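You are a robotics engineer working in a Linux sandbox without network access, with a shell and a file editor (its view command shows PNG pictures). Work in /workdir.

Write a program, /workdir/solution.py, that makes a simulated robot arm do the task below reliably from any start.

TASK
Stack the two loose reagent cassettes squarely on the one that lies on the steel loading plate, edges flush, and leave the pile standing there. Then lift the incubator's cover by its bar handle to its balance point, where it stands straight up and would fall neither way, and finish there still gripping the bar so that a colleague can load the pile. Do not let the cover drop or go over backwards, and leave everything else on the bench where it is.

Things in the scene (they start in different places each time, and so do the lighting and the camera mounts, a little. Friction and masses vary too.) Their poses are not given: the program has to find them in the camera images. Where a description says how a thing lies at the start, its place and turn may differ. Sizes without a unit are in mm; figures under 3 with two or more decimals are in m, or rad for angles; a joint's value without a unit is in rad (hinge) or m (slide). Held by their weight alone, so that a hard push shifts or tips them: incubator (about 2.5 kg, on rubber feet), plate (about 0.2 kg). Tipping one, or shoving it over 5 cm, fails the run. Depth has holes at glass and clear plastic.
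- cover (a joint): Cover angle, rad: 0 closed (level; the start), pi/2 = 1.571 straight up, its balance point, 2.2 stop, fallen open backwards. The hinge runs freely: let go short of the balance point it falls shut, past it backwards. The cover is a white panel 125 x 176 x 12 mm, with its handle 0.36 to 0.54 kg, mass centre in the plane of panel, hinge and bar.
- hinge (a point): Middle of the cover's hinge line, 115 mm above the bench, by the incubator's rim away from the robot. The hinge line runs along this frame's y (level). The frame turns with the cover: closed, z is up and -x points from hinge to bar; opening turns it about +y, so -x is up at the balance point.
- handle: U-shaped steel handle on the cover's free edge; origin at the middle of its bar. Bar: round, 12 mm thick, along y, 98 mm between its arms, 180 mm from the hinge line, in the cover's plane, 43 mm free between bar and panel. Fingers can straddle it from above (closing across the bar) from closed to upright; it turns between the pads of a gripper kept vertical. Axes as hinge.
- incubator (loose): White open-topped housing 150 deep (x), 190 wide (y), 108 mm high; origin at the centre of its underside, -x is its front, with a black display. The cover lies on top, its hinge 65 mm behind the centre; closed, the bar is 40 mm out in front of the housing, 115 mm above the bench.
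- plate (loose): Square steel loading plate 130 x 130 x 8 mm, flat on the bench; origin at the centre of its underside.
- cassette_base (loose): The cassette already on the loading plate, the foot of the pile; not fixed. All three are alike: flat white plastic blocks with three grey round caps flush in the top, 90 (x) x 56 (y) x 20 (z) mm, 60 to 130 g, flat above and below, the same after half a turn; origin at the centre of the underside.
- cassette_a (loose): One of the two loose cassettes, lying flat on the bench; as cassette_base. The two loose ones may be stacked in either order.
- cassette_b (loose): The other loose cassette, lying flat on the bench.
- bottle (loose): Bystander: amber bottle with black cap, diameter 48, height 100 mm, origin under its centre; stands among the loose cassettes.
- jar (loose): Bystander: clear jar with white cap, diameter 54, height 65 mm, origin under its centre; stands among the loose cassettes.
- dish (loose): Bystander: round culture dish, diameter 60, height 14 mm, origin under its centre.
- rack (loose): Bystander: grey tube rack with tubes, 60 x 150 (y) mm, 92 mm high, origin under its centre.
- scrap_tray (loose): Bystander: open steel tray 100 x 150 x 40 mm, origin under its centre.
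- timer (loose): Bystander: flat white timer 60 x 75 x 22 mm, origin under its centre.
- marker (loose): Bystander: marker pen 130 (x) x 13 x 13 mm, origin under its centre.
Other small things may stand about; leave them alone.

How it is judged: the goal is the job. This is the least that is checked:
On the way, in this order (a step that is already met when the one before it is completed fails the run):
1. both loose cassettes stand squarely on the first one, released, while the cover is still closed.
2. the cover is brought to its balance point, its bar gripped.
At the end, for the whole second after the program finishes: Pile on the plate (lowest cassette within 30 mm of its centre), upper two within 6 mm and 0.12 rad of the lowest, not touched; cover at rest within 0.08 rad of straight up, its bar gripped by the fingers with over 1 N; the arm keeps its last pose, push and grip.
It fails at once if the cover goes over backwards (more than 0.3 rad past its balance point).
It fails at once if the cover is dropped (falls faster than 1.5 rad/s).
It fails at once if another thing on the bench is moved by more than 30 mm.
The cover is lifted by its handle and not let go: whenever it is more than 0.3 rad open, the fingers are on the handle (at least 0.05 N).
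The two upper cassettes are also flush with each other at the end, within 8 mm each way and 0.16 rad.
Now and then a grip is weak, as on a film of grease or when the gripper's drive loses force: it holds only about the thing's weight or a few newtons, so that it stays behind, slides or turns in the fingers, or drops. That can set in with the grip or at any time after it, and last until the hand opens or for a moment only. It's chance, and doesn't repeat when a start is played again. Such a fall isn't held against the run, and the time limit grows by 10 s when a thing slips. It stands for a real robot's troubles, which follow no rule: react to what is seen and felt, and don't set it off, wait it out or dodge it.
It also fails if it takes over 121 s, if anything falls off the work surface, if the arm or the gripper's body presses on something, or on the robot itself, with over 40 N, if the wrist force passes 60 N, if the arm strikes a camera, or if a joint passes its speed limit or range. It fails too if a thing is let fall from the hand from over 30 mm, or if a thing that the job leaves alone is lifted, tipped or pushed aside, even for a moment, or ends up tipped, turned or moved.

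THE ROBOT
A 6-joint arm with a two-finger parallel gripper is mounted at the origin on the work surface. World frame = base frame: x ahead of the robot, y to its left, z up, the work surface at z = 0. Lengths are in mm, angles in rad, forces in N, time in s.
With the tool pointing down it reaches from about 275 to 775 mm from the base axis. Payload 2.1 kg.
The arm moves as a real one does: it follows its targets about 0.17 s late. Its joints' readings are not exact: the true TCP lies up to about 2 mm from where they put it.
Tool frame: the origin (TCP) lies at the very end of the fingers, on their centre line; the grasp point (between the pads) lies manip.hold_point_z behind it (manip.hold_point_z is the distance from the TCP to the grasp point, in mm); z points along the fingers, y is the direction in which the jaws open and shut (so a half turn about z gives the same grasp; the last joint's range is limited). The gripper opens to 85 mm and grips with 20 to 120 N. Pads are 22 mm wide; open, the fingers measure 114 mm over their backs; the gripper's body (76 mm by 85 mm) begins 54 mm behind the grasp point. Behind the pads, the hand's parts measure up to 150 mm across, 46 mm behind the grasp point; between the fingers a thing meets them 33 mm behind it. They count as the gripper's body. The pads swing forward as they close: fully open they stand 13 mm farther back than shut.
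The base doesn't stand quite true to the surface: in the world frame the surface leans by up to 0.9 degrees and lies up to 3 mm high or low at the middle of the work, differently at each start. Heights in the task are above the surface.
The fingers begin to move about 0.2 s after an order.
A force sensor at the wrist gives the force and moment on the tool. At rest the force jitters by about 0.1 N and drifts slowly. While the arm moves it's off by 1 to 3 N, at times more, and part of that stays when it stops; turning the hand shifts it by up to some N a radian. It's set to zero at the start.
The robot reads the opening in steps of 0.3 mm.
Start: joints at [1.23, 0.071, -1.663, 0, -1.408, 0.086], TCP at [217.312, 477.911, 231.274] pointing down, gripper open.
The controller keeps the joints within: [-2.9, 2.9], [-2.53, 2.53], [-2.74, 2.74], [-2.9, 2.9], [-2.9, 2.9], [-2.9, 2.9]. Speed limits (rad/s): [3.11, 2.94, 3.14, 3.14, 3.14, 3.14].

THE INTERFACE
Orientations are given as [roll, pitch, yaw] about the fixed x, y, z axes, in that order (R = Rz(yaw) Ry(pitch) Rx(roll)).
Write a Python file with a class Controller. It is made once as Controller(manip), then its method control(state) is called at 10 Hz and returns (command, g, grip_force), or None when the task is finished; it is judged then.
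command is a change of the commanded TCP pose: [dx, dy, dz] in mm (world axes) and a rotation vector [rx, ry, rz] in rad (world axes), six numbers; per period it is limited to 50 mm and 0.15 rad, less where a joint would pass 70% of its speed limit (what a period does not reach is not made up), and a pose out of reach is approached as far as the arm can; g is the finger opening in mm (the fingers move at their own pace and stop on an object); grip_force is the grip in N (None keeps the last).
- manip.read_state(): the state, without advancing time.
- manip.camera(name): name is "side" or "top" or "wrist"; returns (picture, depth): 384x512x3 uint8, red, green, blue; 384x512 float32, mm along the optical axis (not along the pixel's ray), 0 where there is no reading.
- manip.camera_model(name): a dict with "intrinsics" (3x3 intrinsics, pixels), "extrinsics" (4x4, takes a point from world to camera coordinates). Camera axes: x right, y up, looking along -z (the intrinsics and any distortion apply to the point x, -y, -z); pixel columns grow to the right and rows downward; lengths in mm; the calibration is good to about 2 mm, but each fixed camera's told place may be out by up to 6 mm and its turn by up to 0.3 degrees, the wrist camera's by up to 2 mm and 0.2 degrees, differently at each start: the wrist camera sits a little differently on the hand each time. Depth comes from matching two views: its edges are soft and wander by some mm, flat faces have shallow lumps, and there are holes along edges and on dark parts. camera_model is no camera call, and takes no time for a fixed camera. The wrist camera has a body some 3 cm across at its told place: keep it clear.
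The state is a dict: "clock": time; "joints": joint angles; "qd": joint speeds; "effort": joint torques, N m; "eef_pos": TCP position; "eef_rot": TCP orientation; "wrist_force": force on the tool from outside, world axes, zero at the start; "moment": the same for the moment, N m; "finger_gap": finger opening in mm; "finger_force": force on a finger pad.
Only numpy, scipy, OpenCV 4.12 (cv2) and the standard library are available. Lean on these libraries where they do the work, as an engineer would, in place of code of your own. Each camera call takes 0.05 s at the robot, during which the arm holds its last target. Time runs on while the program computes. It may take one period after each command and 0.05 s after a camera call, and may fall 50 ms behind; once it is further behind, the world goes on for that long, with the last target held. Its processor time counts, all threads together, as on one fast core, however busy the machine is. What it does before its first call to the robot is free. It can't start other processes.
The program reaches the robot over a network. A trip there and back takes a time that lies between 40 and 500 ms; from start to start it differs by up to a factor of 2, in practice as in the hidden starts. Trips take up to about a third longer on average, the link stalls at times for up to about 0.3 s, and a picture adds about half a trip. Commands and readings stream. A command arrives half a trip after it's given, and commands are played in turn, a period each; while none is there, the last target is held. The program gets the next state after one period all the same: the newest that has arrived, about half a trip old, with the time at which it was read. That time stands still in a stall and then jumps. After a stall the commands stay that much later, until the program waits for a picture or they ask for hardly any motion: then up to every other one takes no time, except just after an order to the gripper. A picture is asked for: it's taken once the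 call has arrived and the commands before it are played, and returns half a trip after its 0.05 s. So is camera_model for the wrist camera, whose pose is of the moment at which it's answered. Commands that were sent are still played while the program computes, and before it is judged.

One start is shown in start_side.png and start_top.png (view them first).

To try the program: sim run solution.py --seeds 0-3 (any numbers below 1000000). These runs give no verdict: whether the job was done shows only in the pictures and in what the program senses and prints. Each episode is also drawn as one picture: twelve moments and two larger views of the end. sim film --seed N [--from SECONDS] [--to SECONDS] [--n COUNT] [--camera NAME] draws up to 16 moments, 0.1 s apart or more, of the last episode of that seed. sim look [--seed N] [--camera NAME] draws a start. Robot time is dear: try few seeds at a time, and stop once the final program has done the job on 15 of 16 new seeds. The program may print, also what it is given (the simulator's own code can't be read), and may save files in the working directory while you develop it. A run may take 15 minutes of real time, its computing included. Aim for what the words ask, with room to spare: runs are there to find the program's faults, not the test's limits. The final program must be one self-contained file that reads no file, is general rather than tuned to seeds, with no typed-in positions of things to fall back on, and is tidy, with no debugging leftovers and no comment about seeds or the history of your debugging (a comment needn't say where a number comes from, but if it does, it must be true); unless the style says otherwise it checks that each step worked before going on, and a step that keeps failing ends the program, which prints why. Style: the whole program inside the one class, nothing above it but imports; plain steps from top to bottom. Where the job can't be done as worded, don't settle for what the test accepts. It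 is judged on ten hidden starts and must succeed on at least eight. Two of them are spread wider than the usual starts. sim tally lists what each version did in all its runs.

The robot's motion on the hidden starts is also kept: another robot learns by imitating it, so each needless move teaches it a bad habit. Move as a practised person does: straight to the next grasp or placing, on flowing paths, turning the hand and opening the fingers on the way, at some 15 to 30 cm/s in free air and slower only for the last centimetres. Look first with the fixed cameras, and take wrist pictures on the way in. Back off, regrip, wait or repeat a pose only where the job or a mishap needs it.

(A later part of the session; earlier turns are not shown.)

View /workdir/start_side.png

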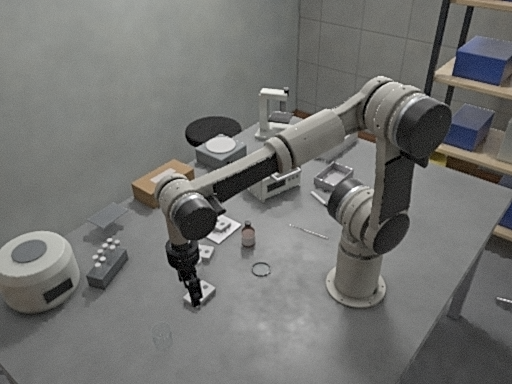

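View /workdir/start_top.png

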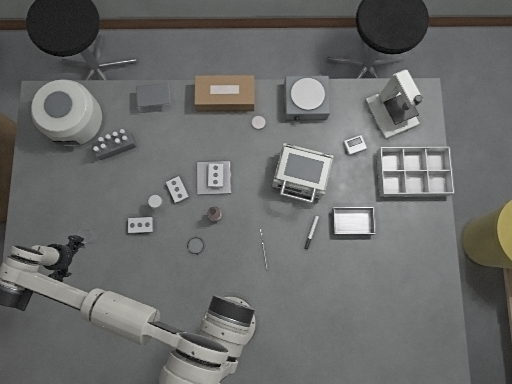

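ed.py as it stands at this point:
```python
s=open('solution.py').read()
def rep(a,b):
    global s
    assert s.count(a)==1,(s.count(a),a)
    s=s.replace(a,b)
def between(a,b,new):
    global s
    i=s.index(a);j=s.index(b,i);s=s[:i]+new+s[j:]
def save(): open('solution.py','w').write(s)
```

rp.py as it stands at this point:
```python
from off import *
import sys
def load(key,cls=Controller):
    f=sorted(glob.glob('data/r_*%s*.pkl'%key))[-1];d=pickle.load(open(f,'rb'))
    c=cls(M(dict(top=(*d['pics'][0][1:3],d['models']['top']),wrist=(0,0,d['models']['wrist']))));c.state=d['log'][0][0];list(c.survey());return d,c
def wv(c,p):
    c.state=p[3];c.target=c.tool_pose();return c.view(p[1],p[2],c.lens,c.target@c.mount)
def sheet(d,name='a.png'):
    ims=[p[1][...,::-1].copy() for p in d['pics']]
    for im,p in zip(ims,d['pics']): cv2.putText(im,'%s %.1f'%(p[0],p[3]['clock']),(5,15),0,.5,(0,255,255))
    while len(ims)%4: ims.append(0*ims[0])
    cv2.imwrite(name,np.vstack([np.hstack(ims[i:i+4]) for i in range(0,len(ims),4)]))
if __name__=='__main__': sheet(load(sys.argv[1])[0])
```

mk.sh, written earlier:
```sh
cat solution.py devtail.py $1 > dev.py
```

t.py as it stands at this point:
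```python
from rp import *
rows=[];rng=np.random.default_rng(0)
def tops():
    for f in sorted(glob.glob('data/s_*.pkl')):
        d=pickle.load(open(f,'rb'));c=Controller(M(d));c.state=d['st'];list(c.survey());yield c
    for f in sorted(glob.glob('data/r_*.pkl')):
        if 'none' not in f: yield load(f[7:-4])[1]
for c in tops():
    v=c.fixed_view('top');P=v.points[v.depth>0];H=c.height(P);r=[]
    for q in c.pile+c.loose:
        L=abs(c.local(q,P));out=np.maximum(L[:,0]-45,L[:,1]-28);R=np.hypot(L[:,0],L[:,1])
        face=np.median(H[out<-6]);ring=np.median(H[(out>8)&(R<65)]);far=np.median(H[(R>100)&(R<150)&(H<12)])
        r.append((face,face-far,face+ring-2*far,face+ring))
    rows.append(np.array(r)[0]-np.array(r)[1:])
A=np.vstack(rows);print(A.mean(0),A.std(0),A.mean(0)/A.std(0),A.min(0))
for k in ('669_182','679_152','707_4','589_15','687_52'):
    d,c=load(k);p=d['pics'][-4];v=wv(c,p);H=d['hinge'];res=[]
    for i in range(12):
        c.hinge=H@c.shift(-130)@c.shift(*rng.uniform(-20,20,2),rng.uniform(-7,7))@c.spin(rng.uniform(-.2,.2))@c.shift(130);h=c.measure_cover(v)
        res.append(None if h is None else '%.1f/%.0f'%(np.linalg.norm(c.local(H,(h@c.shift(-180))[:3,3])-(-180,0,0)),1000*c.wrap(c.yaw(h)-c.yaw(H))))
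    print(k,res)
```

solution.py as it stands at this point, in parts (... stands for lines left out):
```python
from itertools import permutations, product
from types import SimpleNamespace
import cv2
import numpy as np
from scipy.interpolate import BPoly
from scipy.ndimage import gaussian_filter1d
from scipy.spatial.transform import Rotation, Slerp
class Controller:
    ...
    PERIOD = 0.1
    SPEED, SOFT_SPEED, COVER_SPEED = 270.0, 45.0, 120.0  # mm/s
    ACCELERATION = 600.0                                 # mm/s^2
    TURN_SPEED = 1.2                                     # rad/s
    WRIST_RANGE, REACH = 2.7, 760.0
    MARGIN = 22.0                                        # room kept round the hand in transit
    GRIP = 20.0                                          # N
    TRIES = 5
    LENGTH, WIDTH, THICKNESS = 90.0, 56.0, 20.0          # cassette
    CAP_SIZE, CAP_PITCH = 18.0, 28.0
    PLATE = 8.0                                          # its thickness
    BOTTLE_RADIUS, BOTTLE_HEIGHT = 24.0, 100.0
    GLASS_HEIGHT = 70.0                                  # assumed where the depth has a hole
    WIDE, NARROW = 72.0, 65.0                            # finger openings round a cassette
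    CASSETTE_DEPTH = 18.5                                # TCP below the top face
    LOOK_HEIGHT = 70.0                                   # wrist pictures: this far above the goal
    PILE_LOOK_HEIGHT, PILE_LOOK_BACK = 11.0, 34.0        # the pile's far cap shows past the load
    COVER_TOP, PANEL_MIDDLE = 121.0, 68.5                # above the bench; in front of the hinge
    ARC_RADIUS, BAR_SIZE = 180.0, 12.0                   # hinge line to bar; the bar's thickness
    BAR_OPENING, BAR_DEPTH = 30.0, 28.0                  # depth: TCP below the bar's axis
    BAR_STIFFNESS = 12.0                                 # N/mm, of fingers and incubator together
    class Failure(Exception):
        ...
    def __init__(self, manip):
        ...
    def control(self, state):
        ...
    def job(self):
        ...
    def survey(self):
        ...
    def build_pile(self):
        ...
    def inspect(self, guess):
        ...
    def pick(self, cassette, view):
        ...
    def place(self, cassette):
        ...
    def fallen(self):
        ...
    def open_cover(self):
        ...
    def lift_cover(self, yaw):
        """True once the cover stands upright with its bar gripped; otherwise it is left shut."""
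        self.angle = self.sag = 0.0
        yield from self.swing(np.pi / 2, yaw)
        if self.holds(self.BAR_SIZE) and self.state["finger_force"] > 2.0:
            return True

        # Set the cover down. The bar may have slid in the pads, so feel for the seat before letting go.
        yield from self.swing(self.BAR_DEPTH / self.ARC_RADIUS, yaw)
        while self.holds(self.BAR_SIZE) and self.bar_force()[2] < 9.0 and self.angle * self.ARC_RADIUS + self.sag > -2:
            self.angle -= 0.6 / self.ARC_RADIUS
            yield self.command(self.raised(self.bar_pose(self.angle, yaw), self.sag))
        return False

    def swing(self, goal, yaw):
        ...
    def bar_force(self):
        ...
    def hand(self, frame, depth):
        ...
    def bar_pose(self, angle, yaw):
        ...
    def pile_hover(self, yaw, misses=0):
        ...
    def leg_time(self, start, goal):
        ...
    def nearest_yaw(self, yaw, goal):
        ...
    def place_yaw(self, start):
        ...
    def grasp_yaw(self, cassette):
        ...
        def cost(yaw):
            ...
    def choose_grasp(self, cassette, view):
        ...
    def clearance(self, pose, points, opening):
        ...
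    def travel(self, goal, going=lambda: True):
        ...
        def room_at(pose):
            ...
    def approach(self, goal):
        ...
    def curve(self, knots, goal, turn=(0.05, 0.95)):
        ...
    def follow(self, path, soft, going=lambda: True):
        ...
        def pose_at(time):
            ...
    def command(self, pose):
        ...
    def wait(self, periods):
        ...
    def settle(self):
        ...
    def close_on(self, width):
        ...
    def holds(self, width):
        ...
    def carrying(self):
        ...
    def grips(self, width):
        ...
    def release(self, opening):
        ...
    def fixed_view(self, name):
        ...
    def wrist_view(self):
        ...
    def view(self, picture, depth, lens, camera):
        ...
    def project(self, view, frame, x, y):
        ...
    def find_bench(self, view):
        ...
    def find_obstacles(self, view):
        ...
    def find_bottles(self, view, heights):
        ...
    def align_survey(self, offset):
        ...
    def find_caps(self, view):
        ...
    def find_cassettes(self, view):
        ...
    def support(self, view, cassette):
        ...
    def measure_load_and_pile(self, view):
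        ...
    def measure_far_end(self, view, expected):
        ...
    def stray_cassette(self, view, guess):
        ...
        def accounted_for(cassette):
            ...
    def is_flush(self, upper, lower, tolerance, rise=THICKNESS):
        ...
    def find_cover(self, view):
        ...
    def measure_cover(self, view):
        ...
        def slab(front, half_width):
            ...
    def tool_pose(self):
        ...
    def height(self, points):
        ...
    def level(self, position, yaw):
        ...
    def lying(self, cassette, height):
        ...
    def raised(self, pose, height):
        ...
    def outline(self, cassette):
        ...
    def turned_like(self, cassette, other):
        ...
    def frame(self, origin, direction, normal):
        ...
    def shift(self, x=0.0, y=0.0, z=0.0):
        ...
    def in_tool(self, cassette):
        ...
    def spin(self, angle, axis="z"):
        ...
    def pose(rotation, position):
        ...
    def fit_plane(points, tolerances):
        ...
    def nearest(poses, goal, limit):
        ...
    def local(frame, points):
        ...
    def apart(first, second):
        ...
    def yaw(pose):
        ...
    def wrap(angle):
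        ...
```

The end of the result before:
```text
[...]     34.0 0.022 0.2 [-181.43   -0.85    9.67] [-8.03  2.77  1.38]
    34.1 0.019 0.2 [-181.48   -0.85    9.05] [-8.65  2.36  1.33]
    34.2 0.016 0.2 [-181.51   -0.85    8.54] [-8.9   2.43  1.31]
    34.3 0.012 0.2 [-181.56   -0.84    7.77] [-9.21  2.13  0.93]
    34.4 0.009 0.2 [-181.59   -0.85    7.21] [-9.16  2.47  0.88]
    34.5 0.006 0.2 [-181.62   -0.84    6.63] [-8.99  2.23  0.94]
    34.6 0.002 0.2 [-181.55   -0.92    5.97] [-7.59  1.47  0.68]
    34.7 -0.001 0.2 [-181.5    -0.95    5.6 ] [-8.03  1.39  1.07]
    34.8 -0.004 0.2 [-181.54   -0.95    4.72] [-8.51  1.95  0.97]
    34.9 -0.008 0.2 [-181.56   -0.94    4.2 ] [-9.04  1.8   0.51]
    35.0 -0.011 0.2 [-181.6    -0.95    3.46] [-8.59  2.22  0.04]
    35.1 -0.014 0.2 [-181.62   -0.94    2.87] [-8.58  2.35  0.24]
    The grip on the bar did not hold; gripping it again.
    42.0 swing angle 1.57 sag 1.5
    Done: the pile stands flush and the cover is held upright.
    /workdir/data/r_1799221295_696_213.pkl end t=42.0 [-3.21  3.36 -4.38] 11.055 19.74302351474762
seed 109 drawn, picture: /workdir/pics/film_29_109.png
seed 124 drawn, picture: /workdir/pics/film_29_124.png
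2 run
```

```bash
cd /workdir; python3 - <<'E'
from ed import *
rep("""        while self.holds(self.BAR_SIZE) and self.bar_force()[2] < 9.0 and self.angle * self.ARC_RADIUS + self.sag > -2:
""","""        while self.holds(self.BAR_SIZE) and self.bar_force()[2] < 9 and self.angle * self.ARC_RADIUS + self.sag > -9:
""")
save()
E
awk 'length>120{print FILENAME": "FNR}' solution.py; sed -n '/def grasp_yaw/,/def align_survey/p' solution.py; wc -l solution.py
```

```text
    def grasp_yaw(self, cassette):
        """The better way round to grip a cassette, counting the way on to the pile and the camera's room."""
        def cost(yaw):
            grasp = self.level(cassette[:3, 3], yaw)
            cramped = self.clearance(self.hand(grasp, self.CASSETTE_DEPTH), self.obstacles, self.NARROW) < 10
            return self.leg_time(self.target, grasp) + self.place_yaw(grasp)[0] + 2.0 * cramped
        return min(self.yaw(cassette) + np.array([0, np.pi]), key=cost)

    def choose_grasp(self, cassette, view):
        """(tool pose, opening): straight down on the cassette's middle if there is room for the
        hand, here and at the pile; otherwise nearer one end, or leaning towards it."""
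        own_hand = cv2.dilate(np.uint8((view.depth > 0) & (view.depth < 165)), np.ones((21, 21)))
        usable = cv2.erode(np.uint8(view.depth > 0), np.ones((3, 3))) > own_hand
        points = view.points[::3, ::3][usable[::3, ::3]]
        inside = np.abs(self.local(cassette, points)) < (self.LENGTH / 2 + 5, self.WIDTH / 2 + 5, 40)
        points = points[~inside.all(axis=1)] - 5.0 * self.up  # less room is needed below than beside
        tall = self.obstacles[self.height(self.obstacles) > 50]
        walls = np.vstack([tall - drop * self.up for drop in (0, 15, 30, 45)])

        frame = self.turned_like(cassette, self.level(cassette[:3, 3], self.nearest_yaw(self.yaw(cassette), cassette)))
        goal = self.level(self.pile[-1][:3, 3] + self.THICKNESS * self.up, self.place_yaw(frame)[1])
        here = np.vstack([points, walls])
        here, there = (p[np.linalg.norm(p[:, :2] - f[:2, 3], axis=1) < 170] for p, f in ((here, frame), (walls, goal)))
        ways = [(0, 0), (10, 0), (20, 0), (10, 0.25), (20, 0.25), (30, 0), (20, 0.45), (30, 0.45)]
        options = []
        for (along, lean), side, lift, opening in product(ways, (1, -1), (0, 5), (self.WIDE, self.NARROW)):
            pads = self.shift(side * along, 0, lift - self.THICKNESS / 2) @ self.spin(side * lean, "y")
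            grip = self.hand(pads, self.CASSETTE_DEPTH - self.THICKNESS / 2)
            room = min(self.clearance(frame @ grip, here, opening), self.clearance(goal @ grip, there, self.NARROW))
            if room > 6.0:
                return frame @ grip, opening
            options.append((room - 0.04 * len(options), frame @ grip, opening))
        return max(options, key=lambda option: option[0])[1:]

    def clearance(self, pose, points, opening):
        """The distance from the hand and its load to the nearest point; negative inside them."""
        x, y, z = self.local(pose, points).T
        parts = [(x, 12, y, opening / 2 + 14.5, z + 4),    # fingers: half sizes, height over the TCP
                 (x, 14, y, opening / 2 + 23, z + 38),     # their links
                 (x, 18, y, opening / 2 + 32.5, z + 47),   # knuckles
                 (x, 18, y, 70, z + 85),                   # their drive
                 (x, 38, y, 43, z + 70),                   # body
                 (x - 82, 22, y, 40, z + 120)]             # camera
        if self.held is not None:
            x, y, z = self.local(pose @ self.held, points).T
            parts.append((x, self.LENGTH / 2, y, self.WIDTH / 2, -z - self.THICKNESS))
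        gaps = np.array([(np.abs(x) - half_x, np.abs(y) - half_y, below) for x, half_x, y, half_y, below in parts])
        return (np.linalg.norm(np.maximum(gaps, 0), axis=1) + np.minimum(gaps.max(axis=1), 0)).min(initial=100.0)

    # ---------------------------------------------------------------- moving

    def travel(self, goal, going=lambda: True):
        """Go to `goal`, or as near above it as there is room, by the shortest way that clears
        everything; a load is kept low. False if `going` fails on the way."""
        start, loaded = self.target, self.held is not None
        opening = self.WIDTH if loaded else max(self.opening, self.state["finger_gap"])
        # Cassettes are measured closely, so they get half the margin above them.
        cassettes = np.vstack([self.outline(c) for c in self.pile + self.loose]) - self.up * (self.MARGIN / 2 + 1)
        points = np.vstack([self.obstacles, self.glass, cassettes])

        def room_at(pose):
            return self.clearance(pose, points[np.abs(points[:, :2] - pose[:2, 3]).max(axis=1) < 140], opening)

        while room_at(goal) < self.MARGIN - 6:
            goal = self.raised(goal, 5.0)
        ends = [(end, room_at(end) - 2) for end in (start, goal)]
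        first, last = start[:3, 3], goal[:3, 3]
        sideways = np.cross(self.up, last - first) / max(self.apart(start, goal), 100.0)
        lowest = last[2] if loaded else (first[2] + last[2]) / 2
        detours = product(range(0, 261, 20), (0, 40, -40, 80, -80, 120, -120) if loaded else (0,))
        for rise, swerve in sorted(detours, key=lambda detour: 2 * detour[0] + abs(detour[1])):
            over = [np.r_[p[:2], max(lowest + rise, p[2])] for p in (first, last)]
            inner = [over[0] + swerve * sideways, over[1] + swerve * sideways] if loaded or rise > 40 else []
            path = self.curve([first, over[0], *inner, over[1], last], goal)
            if all(room_at(pose) >= min(self.MARGIN, *(room + 0.4 * self.apart(pose, end) for end, room in ends))
                   for pose in path[::4]):
                break
        return (yield from self.follow(path, 0.0, going))

    def approach(self, goal):
        """A path that lines up with `goal` early and arrives along the fingers."""
        start, end = self.target[:3, 3], goal[:3, 3]
        back = -goal[:3, 2] * max((end - start) @ goal[:3, 2] - 8.0, 8.0)
        return self.curve([start, end + back, end + 0.8 * back, end + 0.4 * back, end], goal, turn=(0, 0.6))

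    def curve(self, knots, goal, turn=(0.05, 0.95)):
        """Poses along a Bezier curve; the hand turns to `goal` between the fractions in `turn`."""
        t = np.linspace(0, 1, 121)
        share = np.clip((t - turn[0]) / (turn[1] - turn[0]), 0, 1)
        turning = Slerp([0, 1], Rotation.from_matrix([self.target[:3, :3], goal[:3, :3]]))
        poses = np.tile(np.eye(4), (len(t), 1, 1))
        poses[:, :3, :3] = turning(share ** 2 * (3 - 2 * share)).as_matrix()
        poses[:, :3, 3] = BPoly(np.array(knots, float)[:, None], [0, 1])(t)
        return poses

    def follow(self, path, soft, going=lambda: True):
        """Run along a path, slowly over the last `soft` mm. Brakes, and is False, if `going` fails."""
        rotations = Rotation.from_matrix(path[:, :3, :3])
        turns = (rotations[1:] * rotations[:-1].inv()).magnitude()
        lengths = np.linalg.norm(np.diff(path[:, :3, 3], axis=0), axis=1)
        lengths = np.maximum(lengths, turns * self.SPEED / self.TURN_SPEED) + 1e-6
        done = np.cumsum(lengths) - lengths / 2
        left = lengths.sum() - done
        speeds = np.minimum(np.sqrt(2 * self.ACCELERATION * np.minimum(done, left)), self.SPEED)
        if soft:
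            braking = 2 * self.ACCELERATION * np.maximum(left - soft, 0)
            speeds = np.minimum(speeds, np.sqrt(self.SOFT_SPEED ** 2 + braking))
        times = np.r_[0, np.cumsum(lengths / speeds)]
        turning = Slerp(times, rotations)

        def pose_at(time):
            time = min(time, times[-1])
            return self.pose(turning(time).as_matrix(), [np.interp(time, times, p) for p in path[:, :3, 3].T])

        ticks = np.linspace(0, times[-1], int(times[-1] / self.PERIOD) + 2)
        for now, then in zip(ticks, ticks[1:]):
            if not going():
                for share in (0.6, 0.9):
                    yield self.command(pose_at(now + share * (then - now)))
                return False
            yield self.command(pose_at(then))
        return True

    def command(self, pose):
        move = pose[:3, 3] - self.target[:3, 3]
        turn = Rotation.from_matrix(pose[:3, :3] @ self.target[:3, :3].T).as_rotvec()
        self.target = pose
        return np.r_[move, turn], self.opening, self.GRIP

    def wait(self, periods):
        for _ in range(periods):
            yield self.command(self.target)

    def settle(self):
        """Wait until the readings have caught up with the commands."""
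        for _ in range(12):
            if np.linalg.norm(self.state["eef_pos"] - self.target[:3, 3]) < 3.0:
                return
            yield from self.wait(1)

    def close_on(self, width):
        """Shut the fingers. True once they press firmly on something of the right width."""
        self.opening = 0.0
        stopped = 0
        for _ in range(30):
            yield from self.wait(1)
            if self.grips(width):
                return True
            stopped += self.state["finger_gap"] < width + 4
            if stopped > 6:
                break
        return False

    def holds(self, width):
        """Whether the thing is still between the fingers."""
        return self.state["finger_gap"] > width - 4

    def carrying(self):
        """Whether the cassette is still in the hand; notes where it last was."""
        if self.holds(self.WIDTH):
            self.last_held = self.tool_pose()
        return self.holds(self.WIDTH)

    def grips(self, width):
        """Whether the fingers press firmly on it."""
        return (self.holds(width) and self.state["finger_gap"] < width + 4
                and self.state["finger_force"] > 0.6 * self.GRIP)

    def release(self, opening):
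        """Open the fingers; commands play in turn, so they are free before the next move starts."""
        self.opening, self.held = opening, None
        yield from self.wait(3)

    # ---------------------------------------------------------------- seeing

    def fixed_view(self, name):
        model = self.manip.camera_model(name)
        return self.view(*self.manip.camera(name), model["intrinsics"], np.linalg.inv(model["extrinsics"]))

    def wrist_view(self):
        """Let the arm's lag run out, take a picture, and go on from the pose that is read."""
        yield from self.wait(3)
        picture, depth = self.manip.camera("wrist")
        self.state = self.manip.read_state()
        self.target = self.tool_pose()
        return self.view(picture, depth, self.lens, self.target @ self.mount)

    def view(self, picture, depth, lens, camera):
        """A picture with its world points; `rays` maps (column, row, 1) to a ray of unit depth."""
        rays = camera[:3, :3] @ np.diag([1.0, -1.0, -1.0]) @ np.linalg.inv(lens)
        rows, columns = np.indices(depth.shape)
        points = np.dstack([columns * depth, rows * depth, depth]) @ rays.T + camera[:3, 3]
        return SimpleNamespace(grey=cv2.cvtColor(picture, cv2.COLOR_RGB2GRAY), depth=depth, points=points,
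                               rays=rays, eye=camera[:3, 3], focal=lens[0, 0])

    def project(self, view, frame, x, y):
        """Columns, rows and depths, in a view, of the points x, y of a frame's plane."""
        points = np.dstack([x, y]) @ frame[:3, :2].T + frame[:3, 3]
        columns, rows, depths = np.moveaxis((points - view.eye) @ np.linalg.inv(view.rays).T, -1, 0)
        return np.float32(columns / depths), np.float32(rows / depths), depths

    def find_bench(self, view):
        points = view.points[::3, ::3].reshape(-1, 3)
        near = (np.abs(points[:, 2]) < 25) & (np.hypot(points[:, 0], points[:, 1]) < 850)
        self.bench, self.up = self.fit_plane(points[near], (10, 6, 4, 4))

    def find_obstacles(self, view):
        """Points on the tops of all things but the cassettes, and over the holes that glass leaves."""
        heights = cv2.medianBlur(np.float32(np.where(view.depth > 0, self.height(view.points), 0)), 3)
        solid = view.points[(view.depth > 0) & (heights > 15)]
        for cassette in self.pile + self.loose:
            inside = np.abs(self.local(cassette, solid)) < (self.LENGTH / 2 + 12, self.WIDTH / 2 + 12, 25)
            solid = solid[~inside.all(axis=1)]
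        own_arm = np.linalg.norm(solid[:, :2], axis=1) < 150
        own_arm |= (self.height(solid) > 170) & (solid[:, 0] < self.home[0, 3] + 150)
        solid = np.vstack([solid[~own_arm], *self.find_bottles(view, heights)])
        solid = solid[np.argsort(-solid[:, 2])]
        solid = solid[np.unique(np.round(solid[:, :2] / 6) @ (1000, 1), return_index=True)[1]]

        rows, columns = np.nonzero(cv2.erode(np.uint8(view.depth == 0), np.ones((3, 3))))
        rays = np.c_[columns, rows, np.ones(len(rows))] @ view.rays.T
        return solid, view.eye + rays * ((self.GLASS_HEIGHT - self.height(view.eye)) / (rays @ self.up))[:, None]

    def find_bottles(self, view, heights):
        """Rings of points for bottles: the depth shows only a small cap with a hole round it."""
        _, labels = cv2.connectedComponents(np.uint8(np.abs(heights - self.BOTTLE_HEIGHT) < 15))
        holes = cv2.blur(np.float32(view.depth == 0), (13, 13))
        angles = np.linspace(0, 2 * np.pi, 24, endpoint=False)
        ring = self.BOTTLE_RADIUS * np.c_[np.cos(angles), np.sin(angles), 0 * angles]
        for label in np.nonzero(np.abs(np.bincount(labels.ravel()) - 50) < 42)[0]:
            cap = (labels == label) & (view.depth > 0)
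            if cap.any() and holes[cap].mean() > 0.2 and np.ptp(view.points[cap][:, :2], axis=0).max() < 40:
                yield view.points[cap].mean(axis=0) + np.vstack([ring, ring / 2])

    def align_survey(self, offset):
791 solution.py
```

```bash
cd /workdir; python3 - <<'E'
from ed import *
rep("""        detours = product(range(0, 261, 20), (0, 40, -40, 80, -80, 120, -120) if loaded else (0,))
""","""        detours = [(rise, 0) for rise in range(0, 201, 20)]
        if loaded:
            detours += product((0, 20, 40), (40, -40, 80, -80, 120, -120))
""")
save()
E
cat > t.py <<'E'
from rp import *
class P(Controller):
    def follow(s,path,soft,going=lambda:True):
        p=path[:,:3,3];L=np.linalg.norm(np.diff(p,axis=0),axis=1).sum();D=np.linalg.norm(p[-1]-p[0])
        s.info='%d/%d z%d e%d %.2fs'%(L,D,s.height(p).max(),s.height(p[-1]),time.process_time()-s.t0);s.target=path[-1];return True
        yield
    def go(s,g): s.t0=time.process_time();list(s.travel(g));return s.info
def tops():
    seen=set()
    for f in sorted(glob.glob('data/s_*.pkl')):
        d=pickle.load(open(f,'rb'));c=P(M(d));c.state=d['st'];list(c.survey());yield c
    for f in sorted(glob.glob('data/r_*.pkl')):
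        if 'none' not in f: yield load(f[7:-4],P)[1]
for c in tops():
    v=c.fixed_view('top');hs=cv2.medianBlur(np.float32(np.where(v.depth>0,c.height(v.points),0)),3);b=list(c.find_bottles(v,hs))
    _,lab=cv2.connectedComponents(np.uint8(abs(hs-100)<15));holes=cv2.blur(np.float32(v.depth==0),(13,13));st=[]
    for q in b:
        u,w,_=c.project(v,c.shift(*q.mean(0)),np.zeros((1,1)),np.zeros((1,1)));m=lab==lab[round(w[0,0]),round(u[0,0])];st.append((int(m.sum()),round(float(holes[m].mean()),2),int(np.ptp(v.points[m&(v.depth>0)][:,:2],axis=0).max())))
    out=[]
    while c.loose:
        q=c.loose.pop(0);c.opening=72;g=c.hand(c.level(q[:3,3],c.grasp_yaw(q)),18.5);out.append(c.go(c.raised(g,70)));c.target=g;c.held=c.in_tool(q)
        y=c.place_yaw(g)[1];out.append('L '+c.go(c.pile_hover(y)));c.held=None;c.pile.append(c.pile[-1]@c.shift(z=20));c.target=c.raised(c.hand(c.level(c.pile[-1][:3,3],y),18.5),70)
    c.opening=30;y=c.nearest_yaw(c.yaw(c.hinge)+np.pi/2,c.bar_pose(0,0));out.append(c.go(c.raised(c.bar_pose(0,y),100)))
    print(st,' | '.join(out))
E
python3 t.py
```

```text
[(20, 0.47, 16)] 393/381 z226 e71 0.02s | L 185/145 z58 e40 0.02s | 159/157 z99 e71 0.01s | L 185/159 z60 e60 0.02s | 422/419 z185 e185 0.02s
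[(28, 0.39, 20)] 317/306 z228 e71 0.02s | L 537/399 z134 e40 0.12s | 171/169 z99 e71 0.02s | L 181/155 z60 e60 0.02s | 573/570 z185 e185 0.02s
[(24, 0.46, 17)] 339/327 z227 e71 0.02s | L 465/324 z132 e40 0.21s | 217/216 z99 e71 0.02s | L 249/200 z77 e60 0.04s | 367/363 z185 e185 0.02s
[(27, 0.45, 24)] 325/314 z221 e71 0.02s | L 216/162 z40 e40 0.06s | 172/170 z99 e71 0.02s | L 228/178 z78 e60 0.03s | 524/521 z185 e185 0.02s
[(24, 0.44, 19)] 332/320 z232 e71 0.02s | L 598/470 z130 e40 0.20s | 439/380 z142 e71 0.05s | L 399/350 z77 e60 0.10s | 295/291 z187 e187 0.02s
[(28, 0.44, 19)] 260/250 z231 e71 0.02s | L 397/382 z40 e40 0.02s | 216/215 z99 e71 0.02s | L 291/243 z77 e60 0.04s | 525/522 z186 e186 0.02s
[(20, 0.5, 15)] 339/328 z227 e71 0.02s | L 465/324 z132 e40 0.21s | 218/217 z99 e71 0.02s | L 250/201 z77 e60 0.03s | 364/360 z185 e185 0.02s
[(24, 0.41, 19)] 393/381 z226 e71 0.02s | L 186/145 z58 e40 0.04s | 159/157 z99 e71 0.02s | L 185/159 z60 e60 0.02s | 416/413 z186 e186 0.02s
[(22, 0.46, 21)] 325/314 z222 e71 0.02s | L 217/162 z40 e40 0.06s | 172/171 z99 e71 0.02s | L 203/177 z60 e60 0.02s | 518/515 z185 e185 0.02s
[(28, 0.38, 20)] 317/306 z227 e71 0.02s | L 537/399 z134 e40 0.18s | 172/170 z99 e71 0.02s | L 182/156 z60 e60 0.02s | 568/565 z185 e185 0.02s
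[(23, 0.44, 23)] 331/320 z232 e71 0.02s | L 598/470 z130 e40 0.20s | 438/380 z142 e71 0.05s | L 399/350 z77 e60 0.09s | 298/294 z186 e186 0.02s
[(33, 0.43, 25)] 328/317 z223 e71 0.02s | L 430/418 z40 e40 0.02s | 231/230 z99 e71 0.02s | L 279/232 z77 e60 0.04s | 238/234 z186 e186 0.02s
[(32, 0.4, 20)] 370/361 z242 e106 0.03s | L 489/377 z115 e40 0.11s | 204/203 z99 e71 0.02s | L 249/224 z60 e60 0.02s | 490/486 z187 e187 0.02s
[(22, 0.46, 21)] 325/314 z222 e71 0.02s | L 217/162 z40 e40 0.06s | 172/171 z99 e71 0.02s | L 203/177 z60 e60 0.02s | 518/515 z185 e185 0.02s
[(22, 0.46, 21)] 325/314 z222 e71 0.02s | L 217/162 z40 e40 0.06s | 172/171 z99 e71 0.02s | L 203/177 z60 e60 0.02s | 518/515 z185 e185 0.02s
[(23, 0.44, 23)] 331/320 z232 e71 0.02s | L 598/470 z130 e40 0.16s | 438/380 z142 e71 0.04s | L 399/350 z77 e60 0.08s | 298/294 z186 e186 0.02s
[(24, 0.41, 19)] 393/381 z226 e71 0.02s | L 186/145 z58 e40 0.02s | 159/157 z99 e71 0.02s | L 185/159 z60 e60 0.02s | 416/413 z186 e186 0.02s
[(24, 0.41, 19)] 393/381 z226 e71 0.02s | L 186/145 z58 e40 0.03s | 159/157 z99 e71 0.02s | L 185/159 z60 e60 0.02s | 416/413 z186 e186 0.02s
[(23, 0.44, 23)] 331/320 z232 e71 0.02s | L 598/470 z130 e40 0.16s | 438/380 z142 e71 0.04s | L 399/350 z77 e60 0.08s | 298/294 z186 e186 0.02s
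[(22, 0.46, 21)] 325/314 z222 e71 0.02s | L 217/162 z40 e40 0.05s | 172/171 z99 e71 0.02s | L 203/177 z60 e60 0.02s | 518/515 z185 e185 0.02s
[(33, 0.43, 25)] 328/317 z223 e71 0.02s | L 430/418 z40 e40 0.02s | 231/230 z99 e71 0.02s | L 279/232 z77 e60 0.03s | 238/234 z186 e186 0.02s
[(30, 0.44, 19)] 405/393 z227 e71 0.02s | L 202/187 z40 e40 0.02s | 212/211 z116 e116 0.02s | L 235/186 z77 e60 0.03s | 490/486 z186 e186 0.02s
[(26, 0.4, 19)] 403/391 z240 e71 0.02s | L 581/411 z155 e40 0.16s | 163/162 z99 e71 0.02s | L 191/140 z78 e60 0.03s | 384/380 z185 e185 0.02s
```

```bash
cd /workdir; mkdir -p old; mv data/r_* old/; cat > chk.py <<'E'
from rp import *
tiles=[]
for f in sorted(glob.glob('data/r_*.pkl'))[int(sys.argv[1]):]:
    d,c=load(f[7:-4]);c.mount=d['mount'];H=d['hinge'];v=wv(c,d['pics'][-3]);L=c.local(H,v.points)[v.depth>0]
    top=L[(abs(L[:,0])<30)&(L[:,2]>127)&(L[:,2]<134)&(abs(L[:,1])>65)&(abs(L[:,1])<85)]
    rim=L[(L[:,0]<-30)&(L[:,0]>-170)&(abs(L[:,2]+7)<2)&(abs(L[:,1])<60)]
    a,b=d['pics'][0][1],d['pics'][-2][1]
    print(f[18:],'cover off upright %.3f rad'%(np.mean(np.percentile(top[:,0],[5,95]))/131),'front wall x %.1f (nominal -140)'%np.percentile(rim[:,0],2))
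    g=[cv2.cvtColor(x,cv2.COLOR_RGB2GRAY)[70:280,60:420] for x in (a,b)];g=[np.clip(x*(110/np.median(x)),0,255).astype('u1') for x in g]
    tiles.append(cv2.resize(np.dstack([g[0],g[0],g[1]]),None,fx=1.8,fy=1.8,interpolation=cv2.INTER_CUBIC))
while len(tiles)%3: tiles.append(0*tiles[0])
cv2.imwrite('a.png',np.vstack([np.hstack(tiles[i:i+3]) for i in range(0,len(tiles),3)]))
E
sh mk.sh; sim run dev.py --seeds 200-205 | grep -v drawn; python3 chk.py 0
```

View /workdir/a.png

```text
seed 200: ran (32.0 s, 0.65 s of it while the program computed)
  peaks (forces smoothed over 0.04 s; joint_speed as a share of its limit): {'wrist_N': 14.19, 'joint_speed': 0.37}
  printed:
    8.2 held [  0.05   0.   -18.95] [1000.     -0.14   -1.94] pile (array([35.37, -0.7 , 12.2 ]), array([ 1.52,  0.69, -0.18]), -0.003)
    11.1 flush 20.0 True [-0.75  0.08 20.27] mrad [ 2.99 -4.1  -0.28]
    17.5 held [ -0.62   0.   -17.82] [1000.      0.09   -0.66] pile (array([33.34,  0.25, 13.58]), array([-0.19, -0.2 , -0.49]), -0.006)
    20.4 flush 20.0 True [-0.54 -0.19 20.45] mrad [-0.99 -0.17 -2.05]
    28.7 swing angle 1.57 sag -2.9
    Done: the pile stands flush and the cover is held upright.
    /workdir/data/r_1799221393_613_63.pkl end t=28.7 [0.86 5.04 1.78] 11.055 22.46204763650894
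seed 201: ran (29.25 s, 0.6 s of it while the program computed)
  peaks (forces smoothed over 0.04 s; joint_speed as a share of its limit): {'wrist_N': 12.94, 'joint_speed': 0.46}
  printed:
    7.2 held [  0.47   0.   -18.66] [1000.      0.62   -0.06] pile (array([32.54,  2.08, 11.28]), array([-1.44, -1.57,  1.04]), 0.009)
    9.8 flush 20.0 True [-0.48 -0.9  19.92] mrad [-0.73  2.13 -1.92]
    16.5 held [  0.78   0.   -18.31] [1000.      1.72    0.7 ] pile (array([33.46,  0.46, 13.66]), array([-0.31,  0.16, -0.81]), -0.009)
    19.1 flush 20.0 True [-0.47 -0.53 20.74] mrad [-2.87  0.74  2.74]
    26.5 swing angle 1.57 sag 0.3
    Done: the pile stands flush and the cover is held upright.
    /workdir/data/r_1799221389_625_-13.pkl end t=26.5 [ 0.54  6.29 -0.26] 11.055 19.956991374492645
seed 202: ran (30.31 s, 0.61 s of it while the program computed)
  peaks (forces smoothed over 0.04 s; joint_speed as a share of its limit): {'wrist_N': 14.59, 'joint_speed': 0.47}
  printed:
    8.0 held [  0.75   0.   -18.93] [1000.      0.65   -0.36] pile (array([33.3 , -0.91, 11.66]), array([-0.79,  0.98,  0.25]), -0.03)
    10.8 flush 20.0 True [-0.24 -0.39 20.42] mrad [2.13 7.19 0.52]
    16.4 held [  0.35   0.   -18.  ] [1000.     -0.46    1.22] pile (array([34.12,  0.71, 14.25]), array([ 0.29, -0.5 , -0.8 ]), -0.003)
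    19.1 flush 20.0 True [-0.16 -0.45 20.89] mrad [-0.48 -1.19 -0.62]
    27.2 swing angle 1.57 sag -0.0
    Done: the pile stands flush and the cover is held upright.
    /workdir/data/r_1799221391_600_10.pkl end t=27.2 [-2.75  6.75 -1.91] 11.055 19.857386648654938
seed 203: ran (29.73 s, 0.56 s of it while the program computed)
  peaks (forces smoothed over 0.04 s; joint_speed as a share of its limit): {'wrist_N': 14.14, 'joint_speed': 0.41}
  printed:
    7.6 held [  0.29   0.   -19.04] [1000.     -0.44   -0.38] pile (array([32.23,  3.26, 11.81]), array([-1.48, -3.36,  0.89]), -0.033)
    10.2 flush 20.0 True [-0.2   0.21 21.08] mrad [-3.55 -0.49  0.04]
    16.1 held [  0.7    0.   -18.65] [1000.      2.63    0.74] pile (array([34.11, -0.46, 14.03]), array([ 0.15, -0.04, -0.7 ]), 0.0)
    18.8 flush 20.0 True [-0.17  0.51 20.69] mrad [-0.79  0.28 -0.41]
    26.8 swing angle 1.57 sag -1.8
    Done: the pile stands flush and the cover is held upright.
    /workdir/data/r_1799221390_616_100.pkl end t=26.8 [1.58 7.38 0.99] 11.055 21.754734814167023
seed 204: ran (30.64 s, 0.61 s of it while the program computed)
  peaks (forces smoothed over 0.04 s; joint_speed as a share of its limit): {'wrist_N': 15.35, 'joint_speed': 0.25}
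  printed:
    7.9 held [ -0.05   0.   -19.08] [1000.      0.51   -0.38] pile (array([33.23,  1.22, 13.55]), array([-0.64, -1.17, -0.96]), 0.006)
    10.7 flush 20.0 True [-0.17  0.07 21.07] mrad [1.19 7.81 1.38]
    16.8 held [  0.3    0.   -18.29] [1000.     -3.02    0.  ] pile (array([35.04,  1.55, 12.67]), array([ 0.53, -0.91, -0.31]), 0.0)
    19.6 flush 20.0 True [-0.13 -0.1  20.44] mrad [-0.45 -0.23  0.98]
    27.4 swing angle 1.57 sag -1.6
    Done: the pile stands flush and the cover is held upright.
    /workdir/data/r_1799221424_616_179.pkl end t=27.4 [ -1.09   1.44 -15.15] 11.055 20.305873453617096
seed 205: ran (30.77 s, 0.62 s of it while the program computed)
  peaks (forces smoothed over 0.04 s; joint_speed as a share of its limit): {'wrist_N': 13.54, 'joint_speed': 0.4}
  printed:
    7.6 held [ -0.63   0.   -18.87] [1000.      2.05    1.62] pile (array([37.1 ,  3.1 , 11.64]), array([ 3.25, -2.68,  0.16]), -0.024)
    10.2 flush 20.0 True [-0.15 -0.25 20.28] mrad [-5.5  -1.92 -0.74]
    17.1 held [  0.31   0.   -18.56] [1000.      1.22    0.17] pile (array([38.43, -0.03, 13.15]), array([ 4.14, -0.26, -0.31]), -0.006)
    19.8 flush 20.0 True [-0.1   0.28 20.21] mrad [-3.54  0.04 -0.76]
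    28.1 swing angle 1.57 sag 0.0
    Done: the pile stands flush and the cover is held upright.
    /workdir/data/r_1799221427_556_178.pkl end t=28.1 [-1.46  6.24 -1.05] 11.055 19.992948174476624
6 run
625_-13.pkl cover off upright -0.004 rad front wall x -136.9 (nominal -140)
616_100.pkl cover off upright -0.013 rad front wall x -138.2 (nominal -140)
600_10.pkl cover off upright -0.008 rad front wall x -137.5 (nominal -140)
613_63.pkl cover off upright -0.017 rad front wall x -139.5 (nominal -140)
616_179.pkl cover off upright -0.004 rad front wall x -138.9 (nominal -140)
556_178.pkl cover off upright -0.004 rad front wall x -136.9 (nominal -140)
```

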